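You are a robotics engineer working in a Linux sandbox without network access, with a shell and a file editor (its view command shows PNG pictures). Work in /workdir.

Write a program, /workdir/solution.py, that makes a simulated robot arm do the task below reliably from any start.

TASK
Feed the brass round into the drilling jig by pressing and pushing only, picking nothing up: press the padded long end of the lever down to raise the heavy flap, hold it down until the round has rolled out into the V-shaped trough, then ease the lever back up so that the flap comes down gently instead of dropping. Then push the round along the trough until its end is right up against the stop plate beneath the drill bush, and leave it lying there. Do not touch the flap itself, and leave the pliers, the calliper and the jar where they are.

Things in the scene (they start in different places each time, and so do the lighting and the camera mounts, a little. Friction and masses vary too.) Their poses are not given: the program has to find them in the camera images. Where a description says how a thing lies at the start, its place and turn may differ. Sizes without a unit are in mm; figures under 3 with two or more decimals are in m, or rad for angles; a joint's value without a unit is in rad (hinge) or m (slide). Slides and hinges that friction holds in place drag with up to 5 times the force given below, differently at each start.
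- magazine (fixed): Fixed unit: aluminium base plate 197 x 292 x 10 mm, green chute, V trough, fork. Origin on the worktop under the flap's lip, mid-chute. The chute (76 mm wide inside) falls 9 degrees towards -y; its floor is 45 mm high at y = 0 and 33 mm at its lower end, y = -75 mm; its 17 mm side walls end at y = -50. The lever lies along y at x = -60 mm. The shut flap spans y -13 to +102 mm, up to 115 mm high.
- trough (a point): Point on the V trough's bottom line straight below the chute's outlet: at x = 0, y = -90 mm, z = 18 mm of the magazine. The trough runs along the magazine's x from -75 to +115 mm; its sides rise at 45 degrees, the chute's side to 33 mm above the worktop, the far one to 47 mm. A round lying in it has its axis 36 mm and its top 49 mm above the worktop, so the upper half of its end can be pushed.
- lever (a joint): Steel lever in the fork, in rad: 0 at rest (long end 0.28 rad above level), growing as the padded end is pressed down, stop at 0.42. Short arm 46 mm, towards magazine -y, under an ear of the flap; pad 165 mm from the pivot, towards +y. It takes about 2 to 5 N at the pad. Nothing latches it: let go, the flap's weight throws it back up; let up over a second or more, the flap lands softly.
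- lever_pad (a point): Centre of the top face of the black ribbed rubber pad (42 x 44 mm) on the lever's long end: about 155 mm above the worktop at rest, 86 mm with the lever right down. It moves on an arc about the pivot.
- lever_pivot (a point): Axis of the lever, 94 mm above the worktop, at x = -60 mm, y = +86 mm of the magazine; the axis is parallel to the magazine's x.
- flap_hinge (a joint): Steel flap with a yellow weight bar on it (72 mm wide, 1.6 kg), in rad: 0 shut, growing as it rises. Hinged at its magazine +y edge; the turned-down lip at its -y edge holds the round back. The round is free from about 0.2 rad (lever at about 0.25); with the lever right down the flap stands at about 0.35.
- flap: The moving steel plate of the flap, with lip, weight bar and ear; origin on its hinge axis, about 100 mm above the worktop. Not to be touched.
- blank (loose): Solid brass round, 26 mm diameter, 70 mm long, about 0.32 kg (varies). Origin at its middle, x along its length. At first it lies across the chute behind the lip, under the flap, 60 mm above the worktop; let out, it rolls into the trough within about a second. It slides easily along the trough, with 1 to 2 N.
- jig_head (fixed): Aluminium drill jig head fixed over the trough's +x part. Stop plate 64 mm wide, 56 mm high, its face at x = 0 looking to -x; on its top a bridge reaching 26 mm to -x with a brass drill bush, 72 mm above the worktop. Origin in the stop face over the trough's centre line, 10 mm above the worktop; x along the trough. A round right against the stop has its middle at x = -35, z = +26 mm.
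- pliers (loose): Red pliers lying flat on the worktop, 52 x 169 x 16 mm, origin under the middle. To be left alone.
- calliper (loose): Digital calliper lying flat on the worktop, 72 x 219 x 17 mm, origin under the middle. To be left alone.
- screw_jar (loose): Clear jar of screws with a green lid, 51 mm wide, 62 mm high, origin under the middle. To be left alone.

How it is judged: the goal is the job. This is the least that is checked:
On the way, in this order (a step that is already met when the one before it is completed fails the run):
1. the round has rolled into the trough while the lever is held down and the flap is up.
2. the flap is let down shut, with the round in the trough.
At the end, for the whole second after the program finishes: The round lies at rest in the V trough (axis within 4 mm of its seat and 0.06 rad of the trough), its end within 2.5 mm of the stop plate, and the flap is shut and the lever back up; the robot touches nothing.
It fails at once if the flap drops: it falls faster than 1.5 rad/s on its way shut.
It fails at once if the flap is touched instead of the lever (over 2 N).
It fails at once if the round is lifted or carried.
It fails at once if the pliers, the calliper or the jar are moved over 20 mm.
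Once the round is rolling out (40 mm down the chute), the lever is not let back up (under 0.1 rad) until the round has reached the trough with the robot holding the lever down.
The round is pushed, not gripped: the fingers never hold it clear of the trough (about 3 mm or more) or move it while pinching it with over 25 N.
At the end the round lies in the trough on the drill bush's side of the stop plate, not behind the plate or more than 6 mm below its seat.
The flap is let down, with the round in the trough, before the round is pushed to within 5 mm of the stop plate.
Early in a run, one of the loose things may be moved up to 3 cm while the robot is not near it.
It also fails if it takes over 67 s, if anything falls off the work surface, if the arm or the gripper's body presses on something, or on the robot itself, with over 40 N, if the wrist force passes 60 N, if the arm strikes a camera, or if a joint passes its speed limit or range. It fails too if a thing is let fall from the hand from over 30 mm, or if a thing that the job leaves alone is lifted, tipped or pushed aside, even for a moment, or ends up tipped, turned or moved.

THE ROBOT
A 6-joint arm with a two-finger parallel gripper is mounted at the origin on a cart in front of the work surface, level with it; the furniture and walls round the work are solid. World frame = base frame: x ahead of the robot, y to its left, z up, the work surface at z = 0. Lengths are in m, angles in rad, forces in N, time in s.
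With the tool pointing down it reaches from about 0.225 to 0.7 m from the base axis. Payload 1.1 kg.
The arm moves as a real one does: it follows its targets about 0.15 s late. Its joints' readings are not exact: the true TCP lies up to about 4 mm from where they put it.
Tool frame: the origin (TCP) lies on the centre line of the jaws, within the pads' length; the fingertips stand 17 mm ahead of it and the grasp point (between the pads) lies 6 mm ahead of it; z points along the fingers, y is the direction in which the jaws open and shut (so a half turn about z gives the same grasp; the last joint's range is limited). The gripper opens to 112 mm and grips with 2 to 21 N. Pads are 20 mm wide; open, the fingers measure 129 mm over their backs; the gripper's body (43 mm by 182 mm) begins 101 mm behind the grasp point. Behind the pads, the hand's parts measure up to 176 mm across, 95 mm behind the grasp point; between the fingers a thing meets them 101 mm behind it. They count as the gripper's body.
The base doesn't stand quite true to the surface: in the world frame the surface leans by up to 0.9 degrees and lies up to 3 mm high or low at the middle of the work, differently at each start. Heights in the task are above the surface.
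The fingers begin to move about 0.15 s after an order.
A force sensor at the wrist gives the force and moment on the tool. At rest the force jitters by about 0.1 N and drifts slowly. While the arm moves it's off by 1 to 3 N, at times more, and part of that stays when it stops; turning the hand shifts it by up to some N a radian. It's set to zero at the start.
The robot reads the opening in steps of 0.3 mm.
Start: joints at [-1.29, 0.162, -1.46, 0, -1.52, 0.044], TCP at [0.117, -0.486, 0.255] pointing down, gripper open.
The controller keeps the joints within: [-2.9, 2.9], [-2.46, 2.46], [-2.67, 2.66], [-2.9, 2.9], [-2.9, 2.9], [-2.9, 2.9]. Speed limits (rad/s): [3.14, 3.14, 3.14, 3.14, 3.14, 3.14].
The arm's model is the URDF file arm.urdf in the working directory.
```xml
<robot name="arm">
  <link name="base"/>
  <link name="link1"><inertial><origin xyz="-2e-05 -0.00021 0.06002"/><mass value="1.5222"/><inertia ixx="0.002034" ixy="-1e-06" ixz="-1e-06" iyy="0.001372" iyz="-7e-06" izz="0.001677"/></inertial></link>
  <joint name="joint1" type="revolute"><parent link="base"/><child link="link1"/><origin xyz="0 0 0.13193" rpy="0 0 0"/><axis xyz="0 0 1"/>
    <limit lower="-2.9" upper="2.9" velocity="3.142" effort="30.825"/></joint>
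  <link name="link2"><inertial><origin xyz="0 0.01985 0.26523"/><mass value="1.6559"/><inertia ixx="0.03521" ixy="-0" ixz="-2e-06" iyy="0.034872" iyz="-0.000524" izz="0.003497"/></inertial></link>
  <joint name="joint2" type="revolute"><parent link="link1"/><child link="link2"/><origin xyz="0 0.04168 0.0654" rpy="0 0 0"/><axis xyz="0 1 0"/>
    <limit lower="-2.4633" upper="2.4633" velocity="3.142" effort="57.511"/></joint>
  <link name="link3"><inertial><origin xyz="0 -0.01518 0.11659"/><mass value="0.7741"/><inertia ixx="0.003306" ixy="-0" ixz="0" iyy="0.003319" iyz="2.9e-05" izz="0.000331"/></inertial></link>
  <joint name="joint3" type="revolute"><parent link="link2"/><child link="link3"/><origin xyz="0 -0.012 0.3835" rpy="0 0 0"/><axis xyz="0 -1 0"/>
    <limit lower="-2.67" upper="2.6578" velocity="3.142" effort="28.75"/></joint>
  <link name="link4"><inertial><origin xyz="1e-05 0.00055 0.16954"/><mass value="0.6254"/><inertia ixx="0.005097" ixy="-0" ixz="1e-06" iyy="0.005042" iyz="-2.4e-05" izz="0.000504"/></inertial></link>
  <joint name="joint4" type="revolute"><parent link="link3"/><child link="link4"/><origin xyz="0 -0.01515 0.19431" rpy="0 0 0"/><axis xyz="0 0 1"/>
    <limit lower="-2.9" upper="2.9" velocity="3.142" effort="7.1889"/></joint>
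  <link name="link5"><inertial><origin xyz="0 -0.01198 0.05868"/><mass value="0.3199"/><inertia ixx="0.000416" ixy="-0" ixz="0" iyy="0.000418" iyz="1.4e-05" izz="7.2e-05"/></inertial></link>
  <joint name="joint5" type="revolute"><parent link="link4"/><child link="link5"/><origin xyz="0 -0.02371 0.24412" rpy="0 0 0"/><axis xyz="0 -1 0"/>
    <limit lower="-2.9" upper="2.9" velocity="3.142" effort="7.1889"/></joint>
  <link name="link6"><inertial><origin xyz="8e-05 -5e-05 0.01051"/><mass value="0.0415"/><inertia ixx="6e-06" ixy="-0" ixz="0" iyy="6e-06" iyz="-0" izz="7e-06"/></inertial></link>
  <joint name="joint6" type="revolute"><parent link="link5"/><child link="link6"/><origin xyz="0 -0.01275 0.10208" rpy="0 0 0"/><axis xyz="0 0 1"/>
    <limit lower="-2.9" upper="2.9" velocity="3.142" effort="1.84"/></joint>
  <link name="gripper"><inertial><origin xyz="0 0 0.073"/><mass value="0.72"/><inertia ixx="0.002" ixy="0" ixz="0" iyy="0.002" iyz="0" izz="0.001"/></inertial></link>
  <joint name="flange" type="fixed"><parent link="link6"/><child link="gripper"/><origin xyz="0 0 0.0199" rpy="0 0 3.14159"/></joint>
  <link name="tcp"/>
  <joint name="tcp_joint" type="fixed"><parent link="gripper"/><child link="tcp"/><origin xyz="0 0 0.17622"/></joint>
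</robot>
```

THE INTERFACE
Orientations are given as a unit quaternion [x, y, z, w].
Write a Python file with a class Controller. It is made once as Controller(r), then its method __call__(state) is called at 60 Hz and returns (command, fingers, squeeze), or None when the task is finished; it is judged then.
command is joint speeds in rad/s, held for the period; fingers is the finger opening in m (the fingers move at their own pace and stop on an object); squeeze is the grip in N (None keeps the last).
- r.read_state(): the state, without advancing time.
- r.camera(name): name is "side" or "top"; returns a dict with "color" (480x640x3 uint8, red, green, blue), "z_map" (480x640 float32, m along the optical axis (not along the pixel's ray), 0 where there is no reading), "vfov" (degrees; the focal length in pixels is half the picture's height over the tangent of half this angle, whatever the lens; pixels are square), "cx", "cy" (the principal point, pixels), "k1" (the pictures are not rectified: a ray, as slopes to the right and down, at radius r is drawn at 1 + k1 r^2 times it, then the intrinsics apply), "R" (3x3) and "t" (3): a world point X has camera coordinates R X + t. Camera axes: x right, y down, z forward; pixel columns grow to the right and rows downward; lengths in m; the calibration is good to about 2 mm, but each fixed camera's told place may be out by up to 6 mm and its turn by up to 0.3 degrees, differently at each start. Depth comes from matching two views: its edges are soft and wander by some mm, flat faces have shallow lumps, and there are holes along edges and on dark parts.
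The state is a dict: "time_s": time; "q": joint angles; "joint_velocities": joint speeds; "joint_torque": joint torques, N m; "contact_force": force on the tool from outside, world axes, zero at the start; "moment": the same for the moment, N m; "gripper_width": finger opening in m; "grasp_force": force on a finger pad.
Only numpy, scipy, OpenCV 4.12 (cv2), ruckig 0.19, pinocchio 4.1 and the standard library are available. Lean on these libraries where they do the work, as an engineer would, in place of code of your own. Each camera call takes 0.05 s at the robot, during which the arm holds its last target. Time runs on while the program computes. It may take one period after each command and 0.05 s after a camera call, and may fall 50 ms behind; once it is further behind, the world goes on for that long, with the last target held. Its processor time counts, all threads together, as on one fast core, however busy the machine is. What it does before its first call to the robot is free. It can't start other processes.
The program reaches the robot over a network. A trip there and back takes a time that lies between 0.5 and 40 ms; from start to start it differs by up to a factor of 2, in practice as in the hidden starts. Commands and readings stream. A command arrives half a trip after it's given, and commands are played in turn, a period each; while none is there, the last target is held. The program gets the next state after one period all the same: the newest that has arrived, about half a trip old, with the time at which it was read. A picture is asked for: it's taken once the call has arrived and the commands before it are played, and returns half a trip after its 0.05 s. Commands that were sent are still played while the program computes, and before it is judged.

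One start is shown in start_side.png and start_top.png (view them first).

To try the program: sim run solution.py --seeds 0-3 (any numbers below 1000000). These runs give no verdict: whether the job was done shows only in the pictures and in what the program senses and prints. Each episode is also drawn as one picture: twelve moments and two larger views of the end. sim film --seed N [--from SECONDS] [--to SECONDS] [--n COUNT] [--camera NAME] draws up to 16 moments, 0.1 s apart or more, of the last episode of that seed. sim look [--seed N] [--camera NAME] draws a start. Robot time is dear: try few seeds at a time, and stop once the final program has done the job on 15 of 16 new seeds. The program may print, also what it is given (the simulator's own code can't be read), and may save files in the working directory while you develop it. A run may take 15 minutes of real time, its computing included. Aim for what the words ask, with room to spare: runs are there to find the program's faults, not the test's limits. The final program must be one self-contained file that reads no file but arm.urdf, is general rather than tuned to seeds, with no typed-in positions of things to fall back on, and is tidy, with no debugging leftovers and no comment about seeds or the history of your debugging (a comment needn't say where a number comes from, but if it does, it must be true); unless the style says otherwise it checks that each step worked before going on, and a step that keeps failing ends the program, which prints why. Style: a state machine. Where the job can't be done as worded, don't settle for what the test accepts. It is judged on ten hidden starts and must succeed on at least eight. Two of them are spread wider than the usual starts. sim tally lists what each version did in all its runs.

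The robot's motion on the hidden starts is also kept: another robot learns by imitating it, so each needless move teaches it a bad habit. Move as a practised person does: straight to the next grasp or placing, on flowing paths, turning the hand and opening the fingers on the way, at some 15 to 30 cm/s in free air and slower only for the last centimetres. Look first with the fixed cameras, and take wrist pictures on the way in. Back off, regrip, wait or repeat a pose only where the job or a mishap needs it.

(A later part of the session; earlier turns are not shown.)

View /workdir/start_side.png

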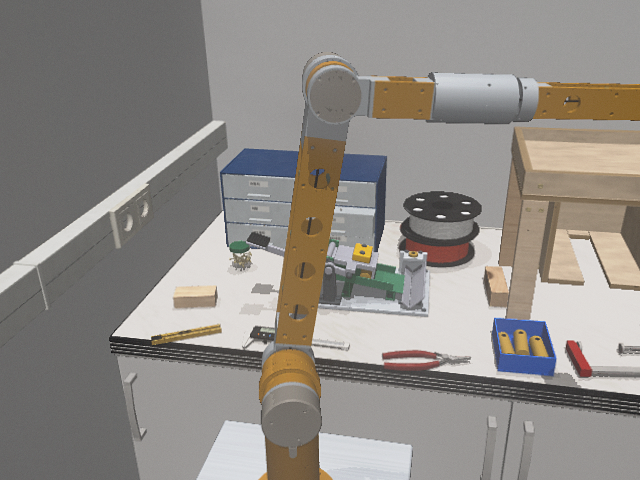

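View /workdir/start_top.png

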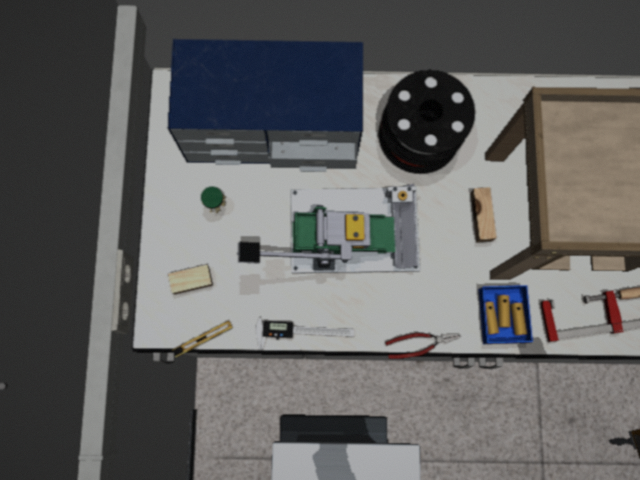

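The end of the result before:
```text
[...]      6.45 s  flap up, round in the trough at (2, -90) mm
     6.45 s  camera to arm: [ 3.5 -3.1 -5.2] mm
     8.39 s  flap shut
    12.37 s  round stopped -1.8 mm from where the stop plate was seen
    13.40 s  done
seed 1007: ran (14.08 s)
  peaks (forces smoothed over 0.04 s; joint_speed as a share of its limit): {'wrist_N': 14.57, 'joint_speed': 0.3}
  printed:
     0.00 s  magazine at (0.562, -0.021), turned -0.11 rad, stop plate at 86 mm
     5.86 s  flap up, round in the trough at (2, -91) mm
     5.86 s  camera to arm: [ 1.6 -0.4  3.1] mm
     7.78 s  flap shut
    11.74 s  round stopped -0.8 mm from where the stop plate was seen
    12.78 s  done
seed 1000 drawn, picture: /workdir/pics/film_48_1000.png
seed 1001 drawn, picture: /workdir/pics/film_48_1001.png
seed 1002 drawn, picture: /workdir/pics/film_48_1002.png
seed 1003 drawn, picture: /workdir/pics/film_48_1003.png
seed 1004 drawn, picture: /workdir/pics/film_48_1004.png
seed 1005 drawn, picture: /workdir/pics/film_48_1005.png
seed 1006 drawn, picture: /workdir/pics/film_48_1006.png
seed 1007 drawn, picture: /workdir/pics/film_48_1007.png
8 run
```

```bash
cd /workdir; sim run solution.py --seeds 1008-1015; sim film --seed 1006 --from 3.2 --to 13.4 --n 16 --camera side
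```

View /workdir/pics/film_48_1006.png

```text
seed 1008: ran (14.2 s)
  peaks (forces smoothed over 0.04 s; joint_speed as a share of its limit): {'wrist_N': 17.32, 'joint_speed': 0.27}
  printed:
     0.00 s  magazine at (0.597, -0.027), turned 0.17 rad, stop plate at 94 mm
     5.79 s  flap up, round in the trough at (1, -91) mm
     5.79 s  camera to arm: [-4.8 -1.5 -0.4] mm
     7.69 s  flap shut
    11.86 s  round stopped -1.5 mm from where the stop plate was seen
    12.89 s  done
seed 1009: ran (14.32 s)
  peaks (forces smoothed over 0.04 s; joint_speed as a share of its limit): {'wrist_N': 16.14, 'joint_speed': 0.29}
  printed:
     0.00 s  magazine at (0.570, -0.058), turned -0.08 rad, stop plate at 91 mm
     5.91 s  flap up, round in the trough at (0, -91) mm
     5.91 s  camera to arm: [0.2 1.4 0.1] mm
     7.86 s  flap shut
    11.97 s  round stopped -0.9 mm from where the stop plate was seen
    13.01 s  done
seed 1010: ran (13.82 s)
  peaks (forces smoothed over 0.04 s; joint_speed as a share of its limit): {'wrist_N': 16.78, 'joint_speed': 0.27}
  printed:
     0.00 s  magazine at (0.553, -0.077), turned 0.17 rad, stop plate at 91 mm
     5.38 s  flap up, round in the trough at (-1, -92) mm
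     5.38 s  camera to arm: [ 3.1 -2.2  4.1] mm
     7.28 s  flap shut
    11.48 s  round stopped +0.3 mm from where the stop plate was seen
    12.52 s  done
seed 1011: ran (14.48 s)
  peaks (forces smoothed over 0.04 s; joint_speed as a share of its limit): {'wrist_N': 14.66, 'joint_speed': 0.3}
  printed:
     0.00 s  magazine at (0.617, 0.067), turned -0.15 rad, stop plate at 74 mm
     6.47 s  flap up, round in the trough at (3, -90) mm
     6.47 s  camera to arm: [-6.6 -0.2 -3.1] mm
     8.38 s  flap shut
    12.14 s  round stopped +0.0 mm from where the stop plate was seen
    13.18 s  done
seed 1012: ran (13.93 s)
  peaks (forces smoothed over 0.04 s; joint_speed as a share of its limit): {'wrist_N': 17.83, 'joint_speed': 0.29}
  printed:
     0.00 s  magazine at (0.551, -0.018), turned 0.12 rad, stop plate at 83 mm
     5.66 s  flap up, round in the trough at (3, -91) mm
     5.66 s  camera to arm: [-7.5 -3.5  7.5] mm
     7.63 s  flap shut
    11.59 s  round stopped -0.1 mm from where the stop plate was seen
    12.62 s  done
seed 1013: ran (14.85 s)
  peaks (forces smoothed over 0.04 s; joint_speed as a share of its limit): {'wrist_N': 15.63, 'joint_speed': 0.3}
  printed:
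     0.00 s  magazine at (0.550, 0.008), turned -0.03 rad, stop plate at 88 mm
     6.53 s  flap up, round in the trough at (3, -90) mm
     6.53 s  camera to arm: [  5.    0.9 -12.1] mm
     8.44 s  flap shut
    12.51 s  round stopped +0.7 mm from where the stop plate was seen
    13.54 s  done
seed 1014: ran (14.04 s)
  peaks (forces smoothed over 0.04 s; joint_speed as a share of its limit): {'wrist_N': 18.97, 'joint_speed': 0.27}
  printed:
     0.00 s  magazine at (0.539, -0.105), turned 0.18 rad, stop plate at 82 mm
     5.86 s  flap up, round in the trough at (1, -91) mm
     5.86 s  camera to arm: [ 3.5 -3.8 -8. ] mm
     7.78 s  flap shut
    11.70 s  round stopped -1.2 mm from where the stop plate was seen
    12.73 s  done
seed 1015: ran (14.58 s)
  peaks (forces smoothed over 0.04 s; joint_speed as a share of its limit): {'wrist_N': 13.09, 'joint_speed': 0.31}
  printed:
     0.00 s  magazine at (0.591, 0.086), turned -0.15 rad, stop plate at 73 mm
     6.53 s  flap up, round in the trough at (1, -89) mm
     6.53 s  camera to arm: [ 8.6 -6.1 -2.5] mm
     8.45 s  flap shut
    12.24 s  round stopped +0.6 mm from where the stop plate was seen
    13.28 s  done
seed 1008 drawn, picture: /workdir/pics/film_56_1008.png
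seed 1009 drawn, picture: /workdir/pics/film_56_1009.png
seed 1010 drawn, picture: /workdir/pics/film_56_1010.png
seed 1011 drawn, picture: /workdir/pics/film_56_1011.png
seed 1012 drawn, picture: /workdir/pics/film_56_1012.png
seed 1013 drawn, picture: /workdir/pics/film_56_1013.png
seed 1014 drawn, picture: /workdir/pics/film_56_1014.png
seed 1015 drawn, picture: /workdir/pics/film_56_1015.png
8 run
picture: /workdir/pics/part_0_1006.png
```

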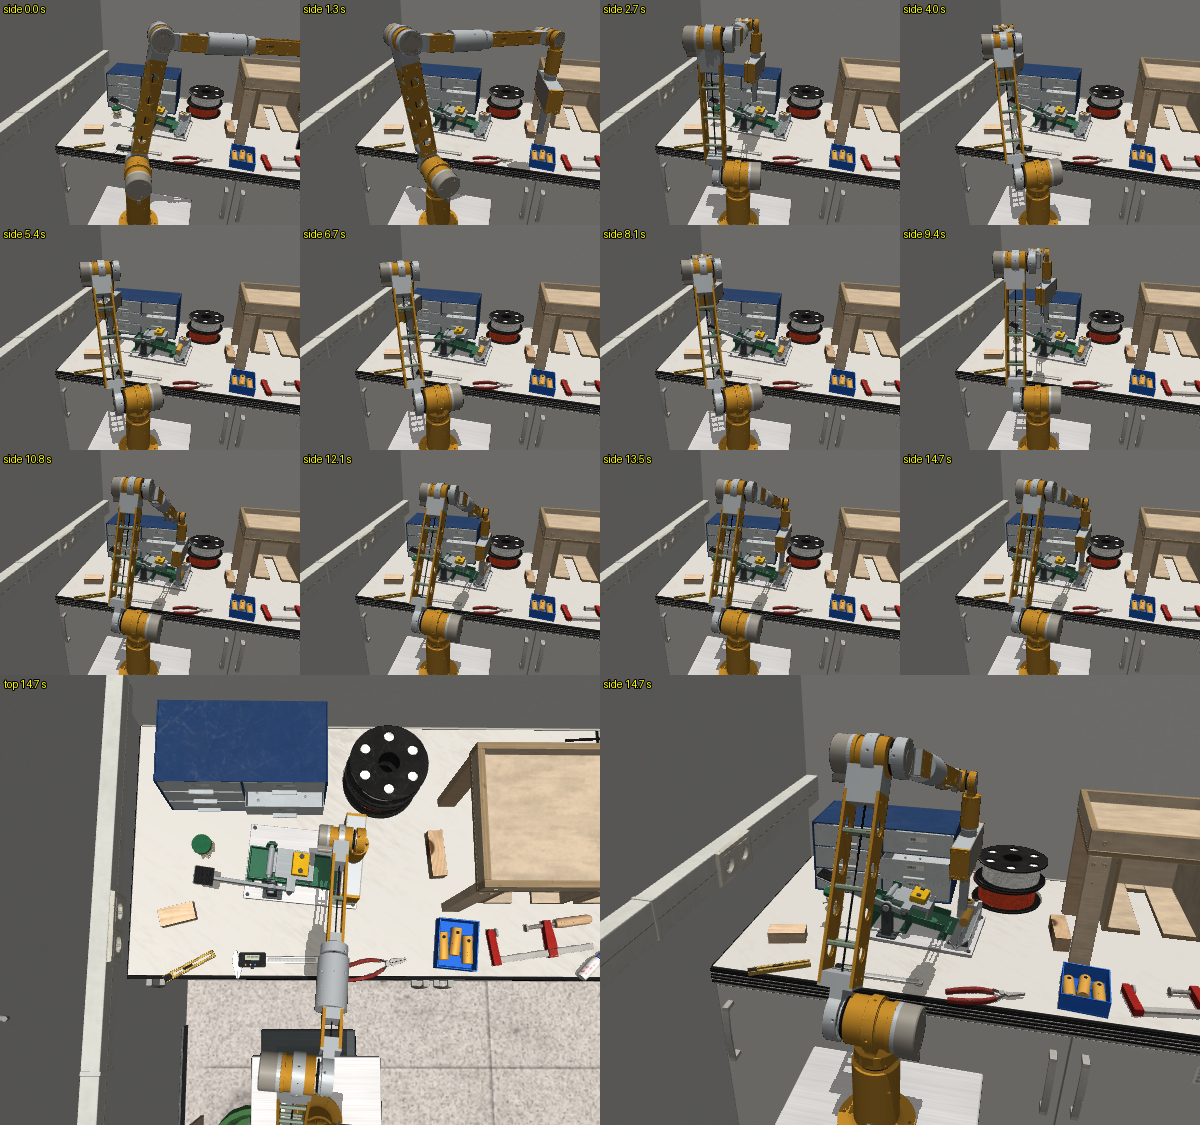

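```bash
cd /workdir; python3 -c "
import cv2,glob,numpy as np
I=[cv2.resize(cv2.imread(glob.glob('pics/film_*_%d.png'%s)[0])[850:1020,860:1060],None,fx=2.4,fy=2.4,interpolation=cv2.INTER_CUBIC) for s in range(1000,1016)]
cv2.imwrite('pics/b.png',np.vstack([np.hstack(I[i:i+4]) for i in range(0,16,4)]))"; mkdir -p dev; mv a.py t.py u.py k.py v.py grab.py probe.py dbg.py fault.py data dev/; sim tally; sed -n '/^class Controller/,$p' solution.py
```

View /workdir/pics/b.png

```text
version 1, grab.py: 8 runs, on seeds 0-7; peak wrist force 0 N, highest fall 0 mm, largest shift of a thing to be left alone 0 mm
version 2, probe.py: 3 runs, on seeds 0,3-4; peak wrist force 0 N, highest fall 0 mm, largest shift of a thing to be left alone 0 mm
version 3, probe.py: 2 runs, on seeds 0,3; peak wrist force 16 N, highest fall 4 mm, largest shift of a thing to be left alone 0 mm
version 4, grab.py: 20 runs, on seeds 20-39; peak wrist force 0 N, highest fall 0 mm, largest shift of a thing to be left alone 0 mm
version 5, dbg.py: 4 runs, on seeds 21,23,25,35; peak wrist force 19 N, highest fall 4 mm, largest shift of a thing to be left alone 0 mm
version 6, fault.py: 3 runs, on seeds 23,25,35; peak wrist force 20 N, highest fall 1 mm, largest shift of a thing to be left alone 0 mm
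version 7, solution.py as it stands: 16 runs, on seeds 1000-1015; peak wrist force 19 N, highest fall 4 mm, largest shift of a thing to be left alone 0 mm
class Controller:
    """Each state is a generator that yields joint speeds and returns the next state."""

    def __init__(self, r):
        self.robot = r
        self.arm = Arm()
        self.tries = Counter()
        self.scene = None
        self.frame = None             # the magazine in the arm's own coordinates
        self.round = None             # the round's middle, once it is seen in the trough
        self.trouble = None           # why the lever is let up without a round in the trough
        self.lever_angle = None       # how far along the pad's arc the fingertips are aimed
        self.entry = None             # where the fingertips come down behind the round
        self.way_out = None           # away from whatever the fingers last ran into
        self.stop_tolerance = 0.018   # until the camera is matched to the arm
        self.fingers = None
        self.job = self.run()

    def __call__(self, state):
        self.arm.sense(state)
        if self.fingers is None:
            self.fingers = state["gripper_width"]
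        try:
            if np.linalg.norm(self.arm.force()) > MAX_FORCE:
                raise Failure("the hand met too great a force")
            return next(self.job), self.fingers, SQUEEZE
        except StopIteration:
            self.say("done")
        except Failure as why:
            self.say(f"giving up: {why}")
        return None

    def run(self):
        state = State.LOOK
        while state is not State.DONE:
            state = yield from getattr(self, state.name.lower())()

    def say(self, text):
        print(f"{self.arm.time:5.2f} s  {text}")

    def retry(self, state, why):
        self.tries[state] += 1
        if self.tries[state] >= MAX_TRIES:
            raise Failure(why)
        self.say(f"{why}; trying again")
        return state

    def goal(self):
        return self.frame.actInv(self.arm.goal)

    def tips(self):
        return self.frame.actInv(self.arm.hand.translation)

    def above_entry(self):
        return np.append(self.entry[:2], ENTRY_Z)

    def obstacle(self, direction, force):
        return self.arm.obstacle(self.frame.rotation @ direction, force)

    def look(self):
        try:
            self.scene = Scene(self.robot.camera("top"))
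        except Failure as why:
            yield from self.arm.wait(0.2)
            return self.retry(State.LOOK, str(why))
        self.frame = self.scene.frame.copy()
        x, y, _ = self.frame.translation
        self.say(f"magazine at ({x:.3f}, {y:.3f}), turned {bearing(self.frame.rotation[:, 0]):.2f} rad, "
                 f"stop plate at {1e3 * self.scene.stop_x:.0f} mm")
        return State.APPROACH

    def approach(self):
        """Sweep to the pad, shutting the fingers and lining the hand up with the trough."""
        self.fingers = 0.0
        along, down = self.frame.rotation[:, 0], -self.frame.rotation[:, 2]
        jaws = along * np.sign(along @ self.arm.turn[:, 1])
        start, end = self.goal(), pad_centre(LEVER_CLEAR)
        above = end + 0.05 * pad_upward(LEVER_CLEAR)
        path = bezier(start, start + 0.4 * (above - start), start + 0.85 * (above - start), above, end)
        yield from self.arm.follow(self.frame, Leg(path, FREE_SPEED, WORK_SPEED), free=True,
                                   turn_to=np.c_[np.cross(jaws, down), jaws, down])
        return State.PRESS

    def press(self):
        """Follow the pad's arc down until the lever is felt to be on its stop."""
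        slow_from, farthest = LEVER_STOP - 0.06, LEVER_STOP + 0.2
        stopped = yield from self.arm.follow(
            self.frame,
            Leg(pad_arc(LEVER_CLEAR, slow_from), WORK_SPEED, FEEL_SPEED),
            Leg(pad_arc(slow_from, farthest), FEEL_SPEED, 0.0),
            until=self.obstacle(-Z, 8.0))
        self.lever_angle = bearing((pad_centre(0) - PIVOT)[1:]) - bearing((self.goal() - PIVOT)[1:])
        if stopped and self.lever_angle > LEVER_STOP - 0.12:
            return State.HOLD
        self.trouble = "the lever was not felt to reach its stop"
        return State.EASE

    def hold(self):
        """Keep the lever down until two pictures running show the round still in the trough."""
        deadline = self.arm.time + 6.0
        last = None
        while self.arm.time < deadline:
            yield from self.arm.wait(0.08)
            shot = self.robot.camera("top")
            flap_up = self.scene.flap_rise(shot) > 0.014
            seen = self.scene.round_in_trough(shot) if flap_up else None
            if seen is not None and last is not None and np.linalg.norm(seen - last) < 0.002:
                self.round = seen
                self.say(f"flap up, round in the trough at ({1e3 * seen[0]:.0f}, {1e3 * seen[1]:.0f}) mm")
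                self.match_camera_to_arm(shot)
                return State.EASE
            last = seen
        self.trouble = "the round did not come to lie in the trough" if flap_up else "the flap did not rise"
        return State.EASE

    def match_camera_to_arm(self, shot):
        """Move the magazine's frame to where the arm, holding the lever on its stop, finds it."""
        edge_contact = TIP_HALF_WIDTH * np.tan(LEVER_STOP - LEVER_REST_SLOPE)
        shift = (self.tips()[2] - pad_centre(LEVER_STOP)[2] - edge_contact) * Z
        hand = pin.SE3(self.arm.hand.rotation, self.arm.hand.translation - shift)
        offset = self.scene.hand_offset(shot, hand)
        if offset is None:
            self.say("the hand is not in sight: only the height is corrected")
        else:
            shift -= offset
            self.stop_tolerance = 0.006
        self.frame = pin.SE3(self.frame.rotation, self.frame.translation + shift)
        self.lever_angle += shift[2] / PAD_ALONG
        self.say(f"camera to arm: {np.round(1e3 * shift, 1)} mm")

    def ease(self):
        """Let the lever up along its arc and see that the flap is shut."""
        arc = pad_arc(self.lever_angle, LEVER_CLEAR)
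        arc += self.goal() - arc[0]
        end_speed = 0.0 if self.round is None else WORK_SPEED
        yield from self.arm.follow(self.frame, Leg(arc, WORK_SPEED, end_speed))
        if self.round is None:
            return self.retry(State.PRESS, self.trouble)
        while not self.scene.flap_rise(self.robot.camera("top")) < 0.007:
            self.arm.speed = 0.0
            self.retry(State.EASE, "the flap is not shut")
            yield from self.arm.wait(0.5)
        self.say("flap shut")
        return State.CROSS

    def cross(self):
        """Arch over the lever and the flap to above the trough, behind the round."""
        behind = self.round[0] - ROUND_LENGTH / 2 - TIP_HALF_THICKNESS - ENTRY_GAP
        self.entry = np.array([behind, self.round[1], PUSH_Z])
        start, end = self.goal(), self.above_entry()
        path = bezier(start, start + 0.04 * pad_upward(LEVER_CLEAR), (start + end) / 2 + 0.08 * Z,
                      end + 0.12 * Z + 0.03 * Y, end + 0.05 * Z, end)
        yield from self.arm.follow(self.frame, Leg(path, FREE_SPEED, WORK_SPEED), free=True)
        return State.ENTER

    def enter(self):
        """Curve down into the trough behind the round."""
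        path = bezier(self.above_entry(), self.entry + 0.005 * Z, self.entry, self.entry + 0.012 * X)
        blocked = self.obstacle(-Z, 5.0)
        if (yield from self.arm.follow(self.frame, Leg(path, WORK_SPEED, WORK_SPEED), until=blocked, free=True)):
            self.entry += -0.008 * X + 0.004 * Y   # farther from the round and from the high side
            self.way_out = Z
            return self.retry(State.BACK_OUT, "the fingers landed on something")
        return State.PUSH

    def push(self):
        """Push the round along until it is felt to stop, where the stop plate was seen."""
        seated = np.append(self.scene.stop_x - ROUND_LENGTH - TIP_HALF_THICKNESS, self.entry[1:])
        slow_from, farthest = seated - 0.006 * X, seated + (self.stop_tolerance + 0.008) * X
        stopped = yield from self.arm.follow(
            self.frame,
            Leg(bezier(self.goal(), slow_from), WORK_SPEED, FEEL_SPEED),
            Leg(bezier(slow_from, farthest), FEEL_SPEED, 0.0),
            until=self.obstacle(X, 5.0))
        beyond = self.tips()[0] - seated[0]
        if stopped and abs(beyond) < self.stop_tolerance:
            self.say(f"round stopped {1e3 * beyond:+.1f} mm from where the stop plate was seen")
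            return State.WITHDRAW
        self.way_out = -X
        if beyond > 0:
            self.entry -= 0.004 * Z
            return self.retry(State.BACK_OUT, "the fingers missed the round")
        self.entry += 0.003 * Y
        return self.retry(State.BACK_OUT, "the push was blocked short of the stop plate")

    def back_out(self):
        """Leave the trough and come round to above the entry again."""
        start, end = self.goal(), self.above_entry()
        clear = start + 0.015 * self.way_out
        path = bezier(start, clear, clear + 0.05 * Z, end + 0.025 * Z, end)
        yield from self.arm.follow(self.frame, Leg(path, 2 * WORK_SPEED, WORK_SPEED))
        return State.ENTER

    def withdraw(self):
        """Draw straight back off the round, so as not to drag it, then up."""
        start = self.goal()
        back = start - 0.025 * X
        path = bezier(start, start - 0.02 * X, back, back + 0.01 * Z, back + 0.05 * Z)
        yield from self.arm.follow(self.frame, Leg(path, 0.15, 0.0))
        yield from self.arm.wait(LAG_TICKS * DT)
        return State.DONE
```

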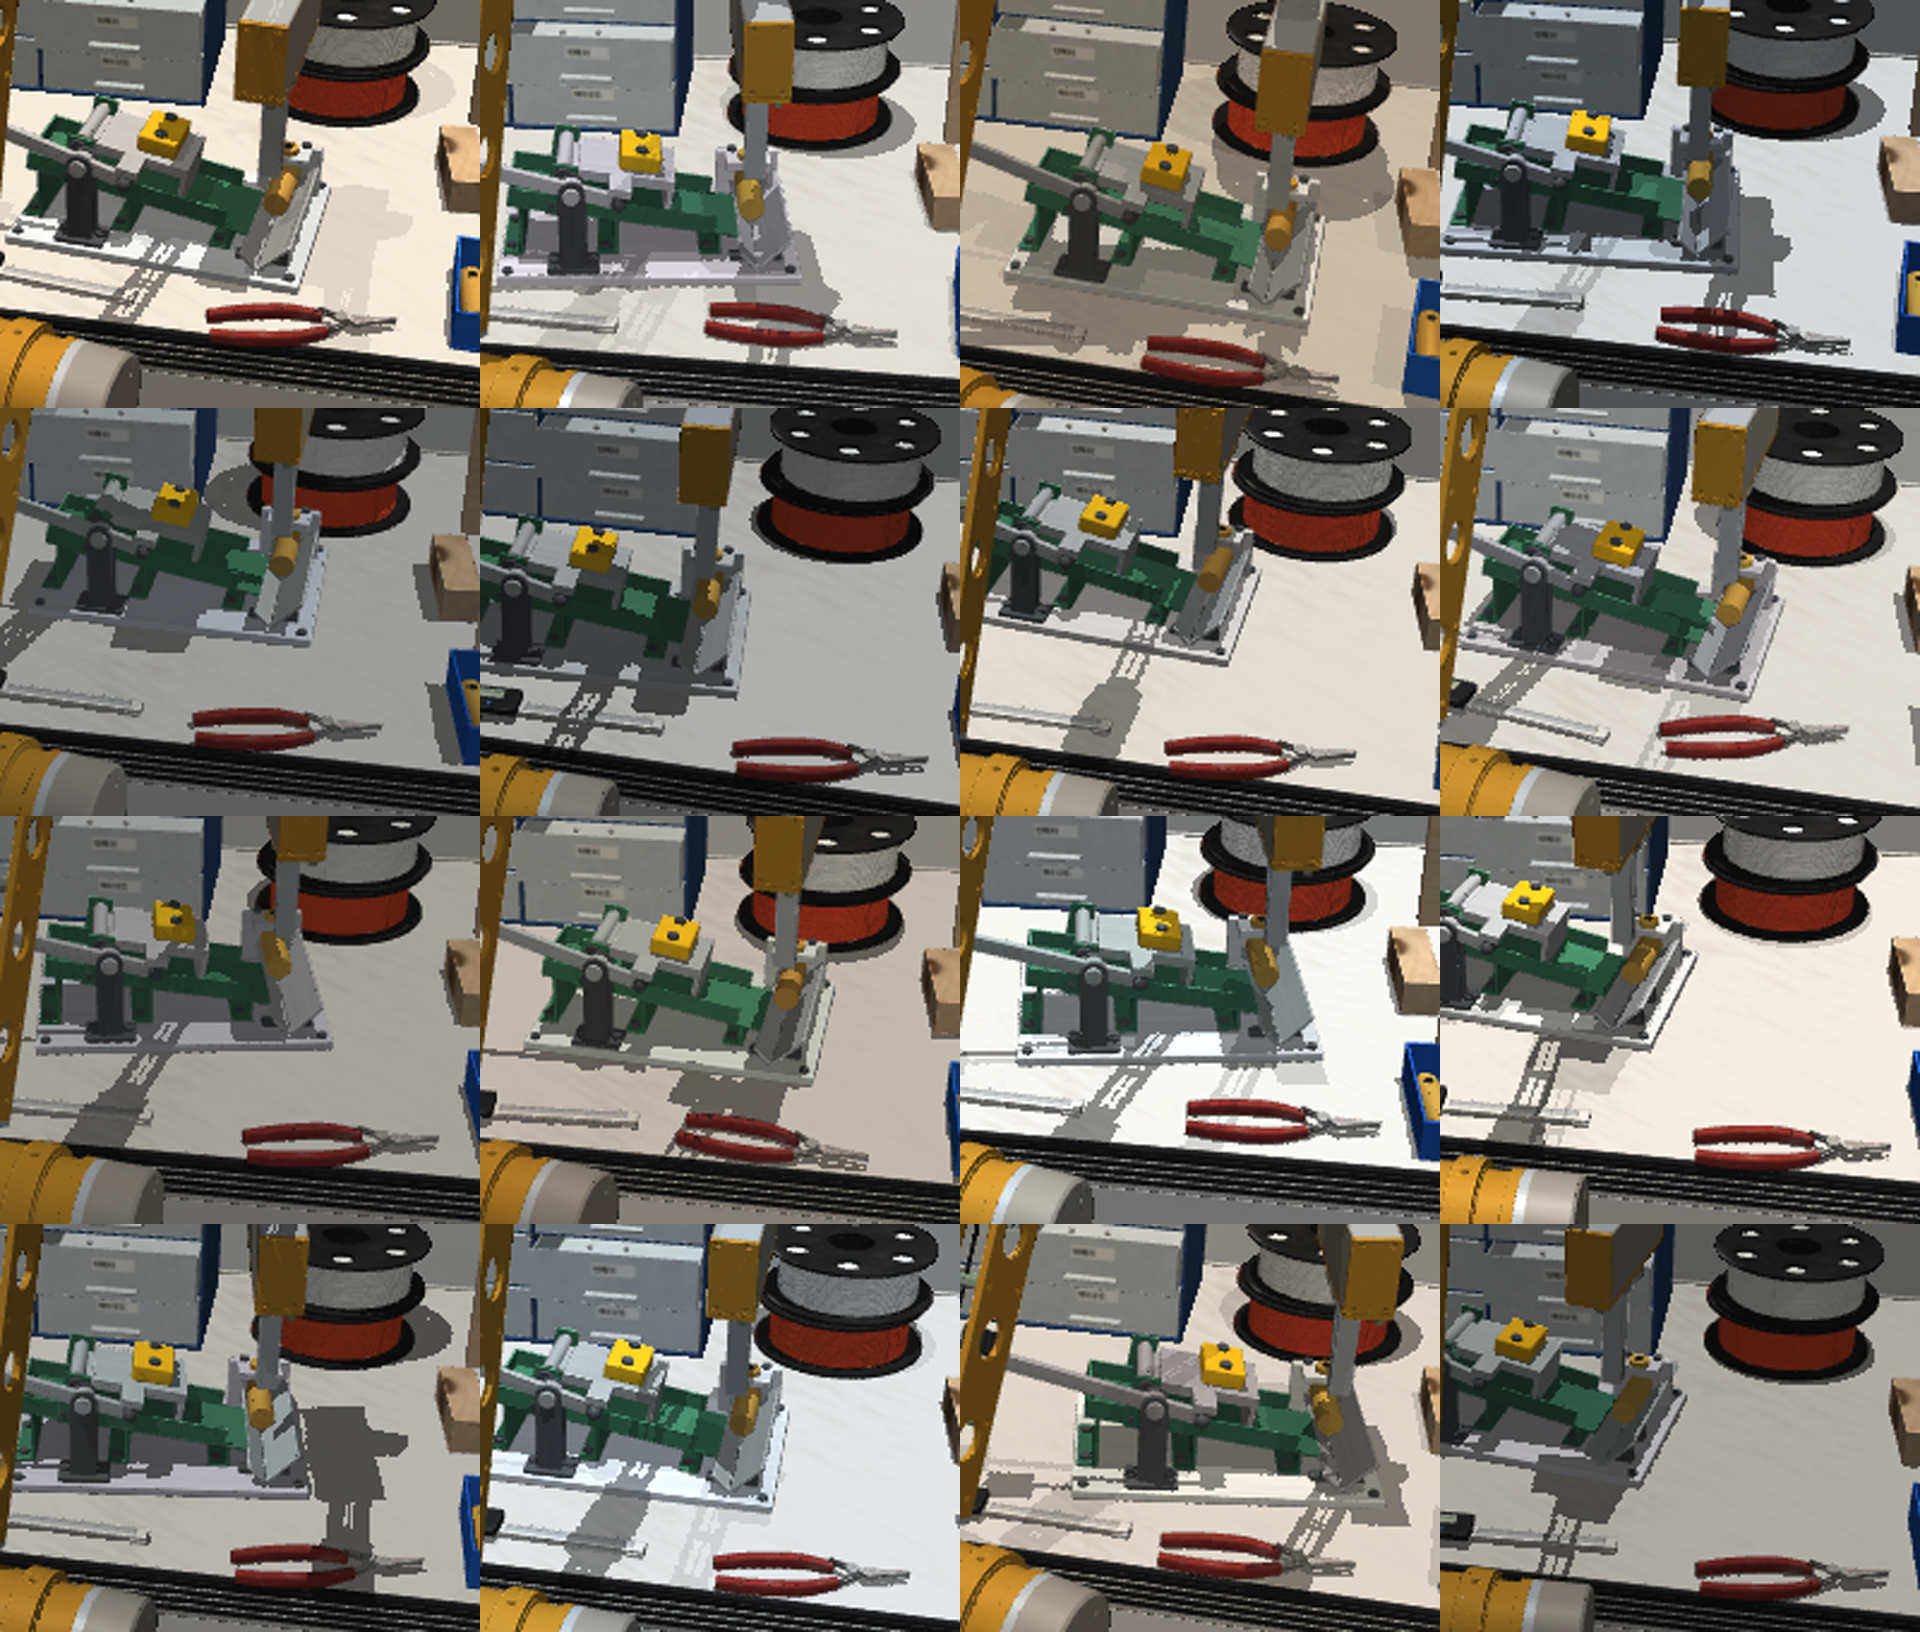

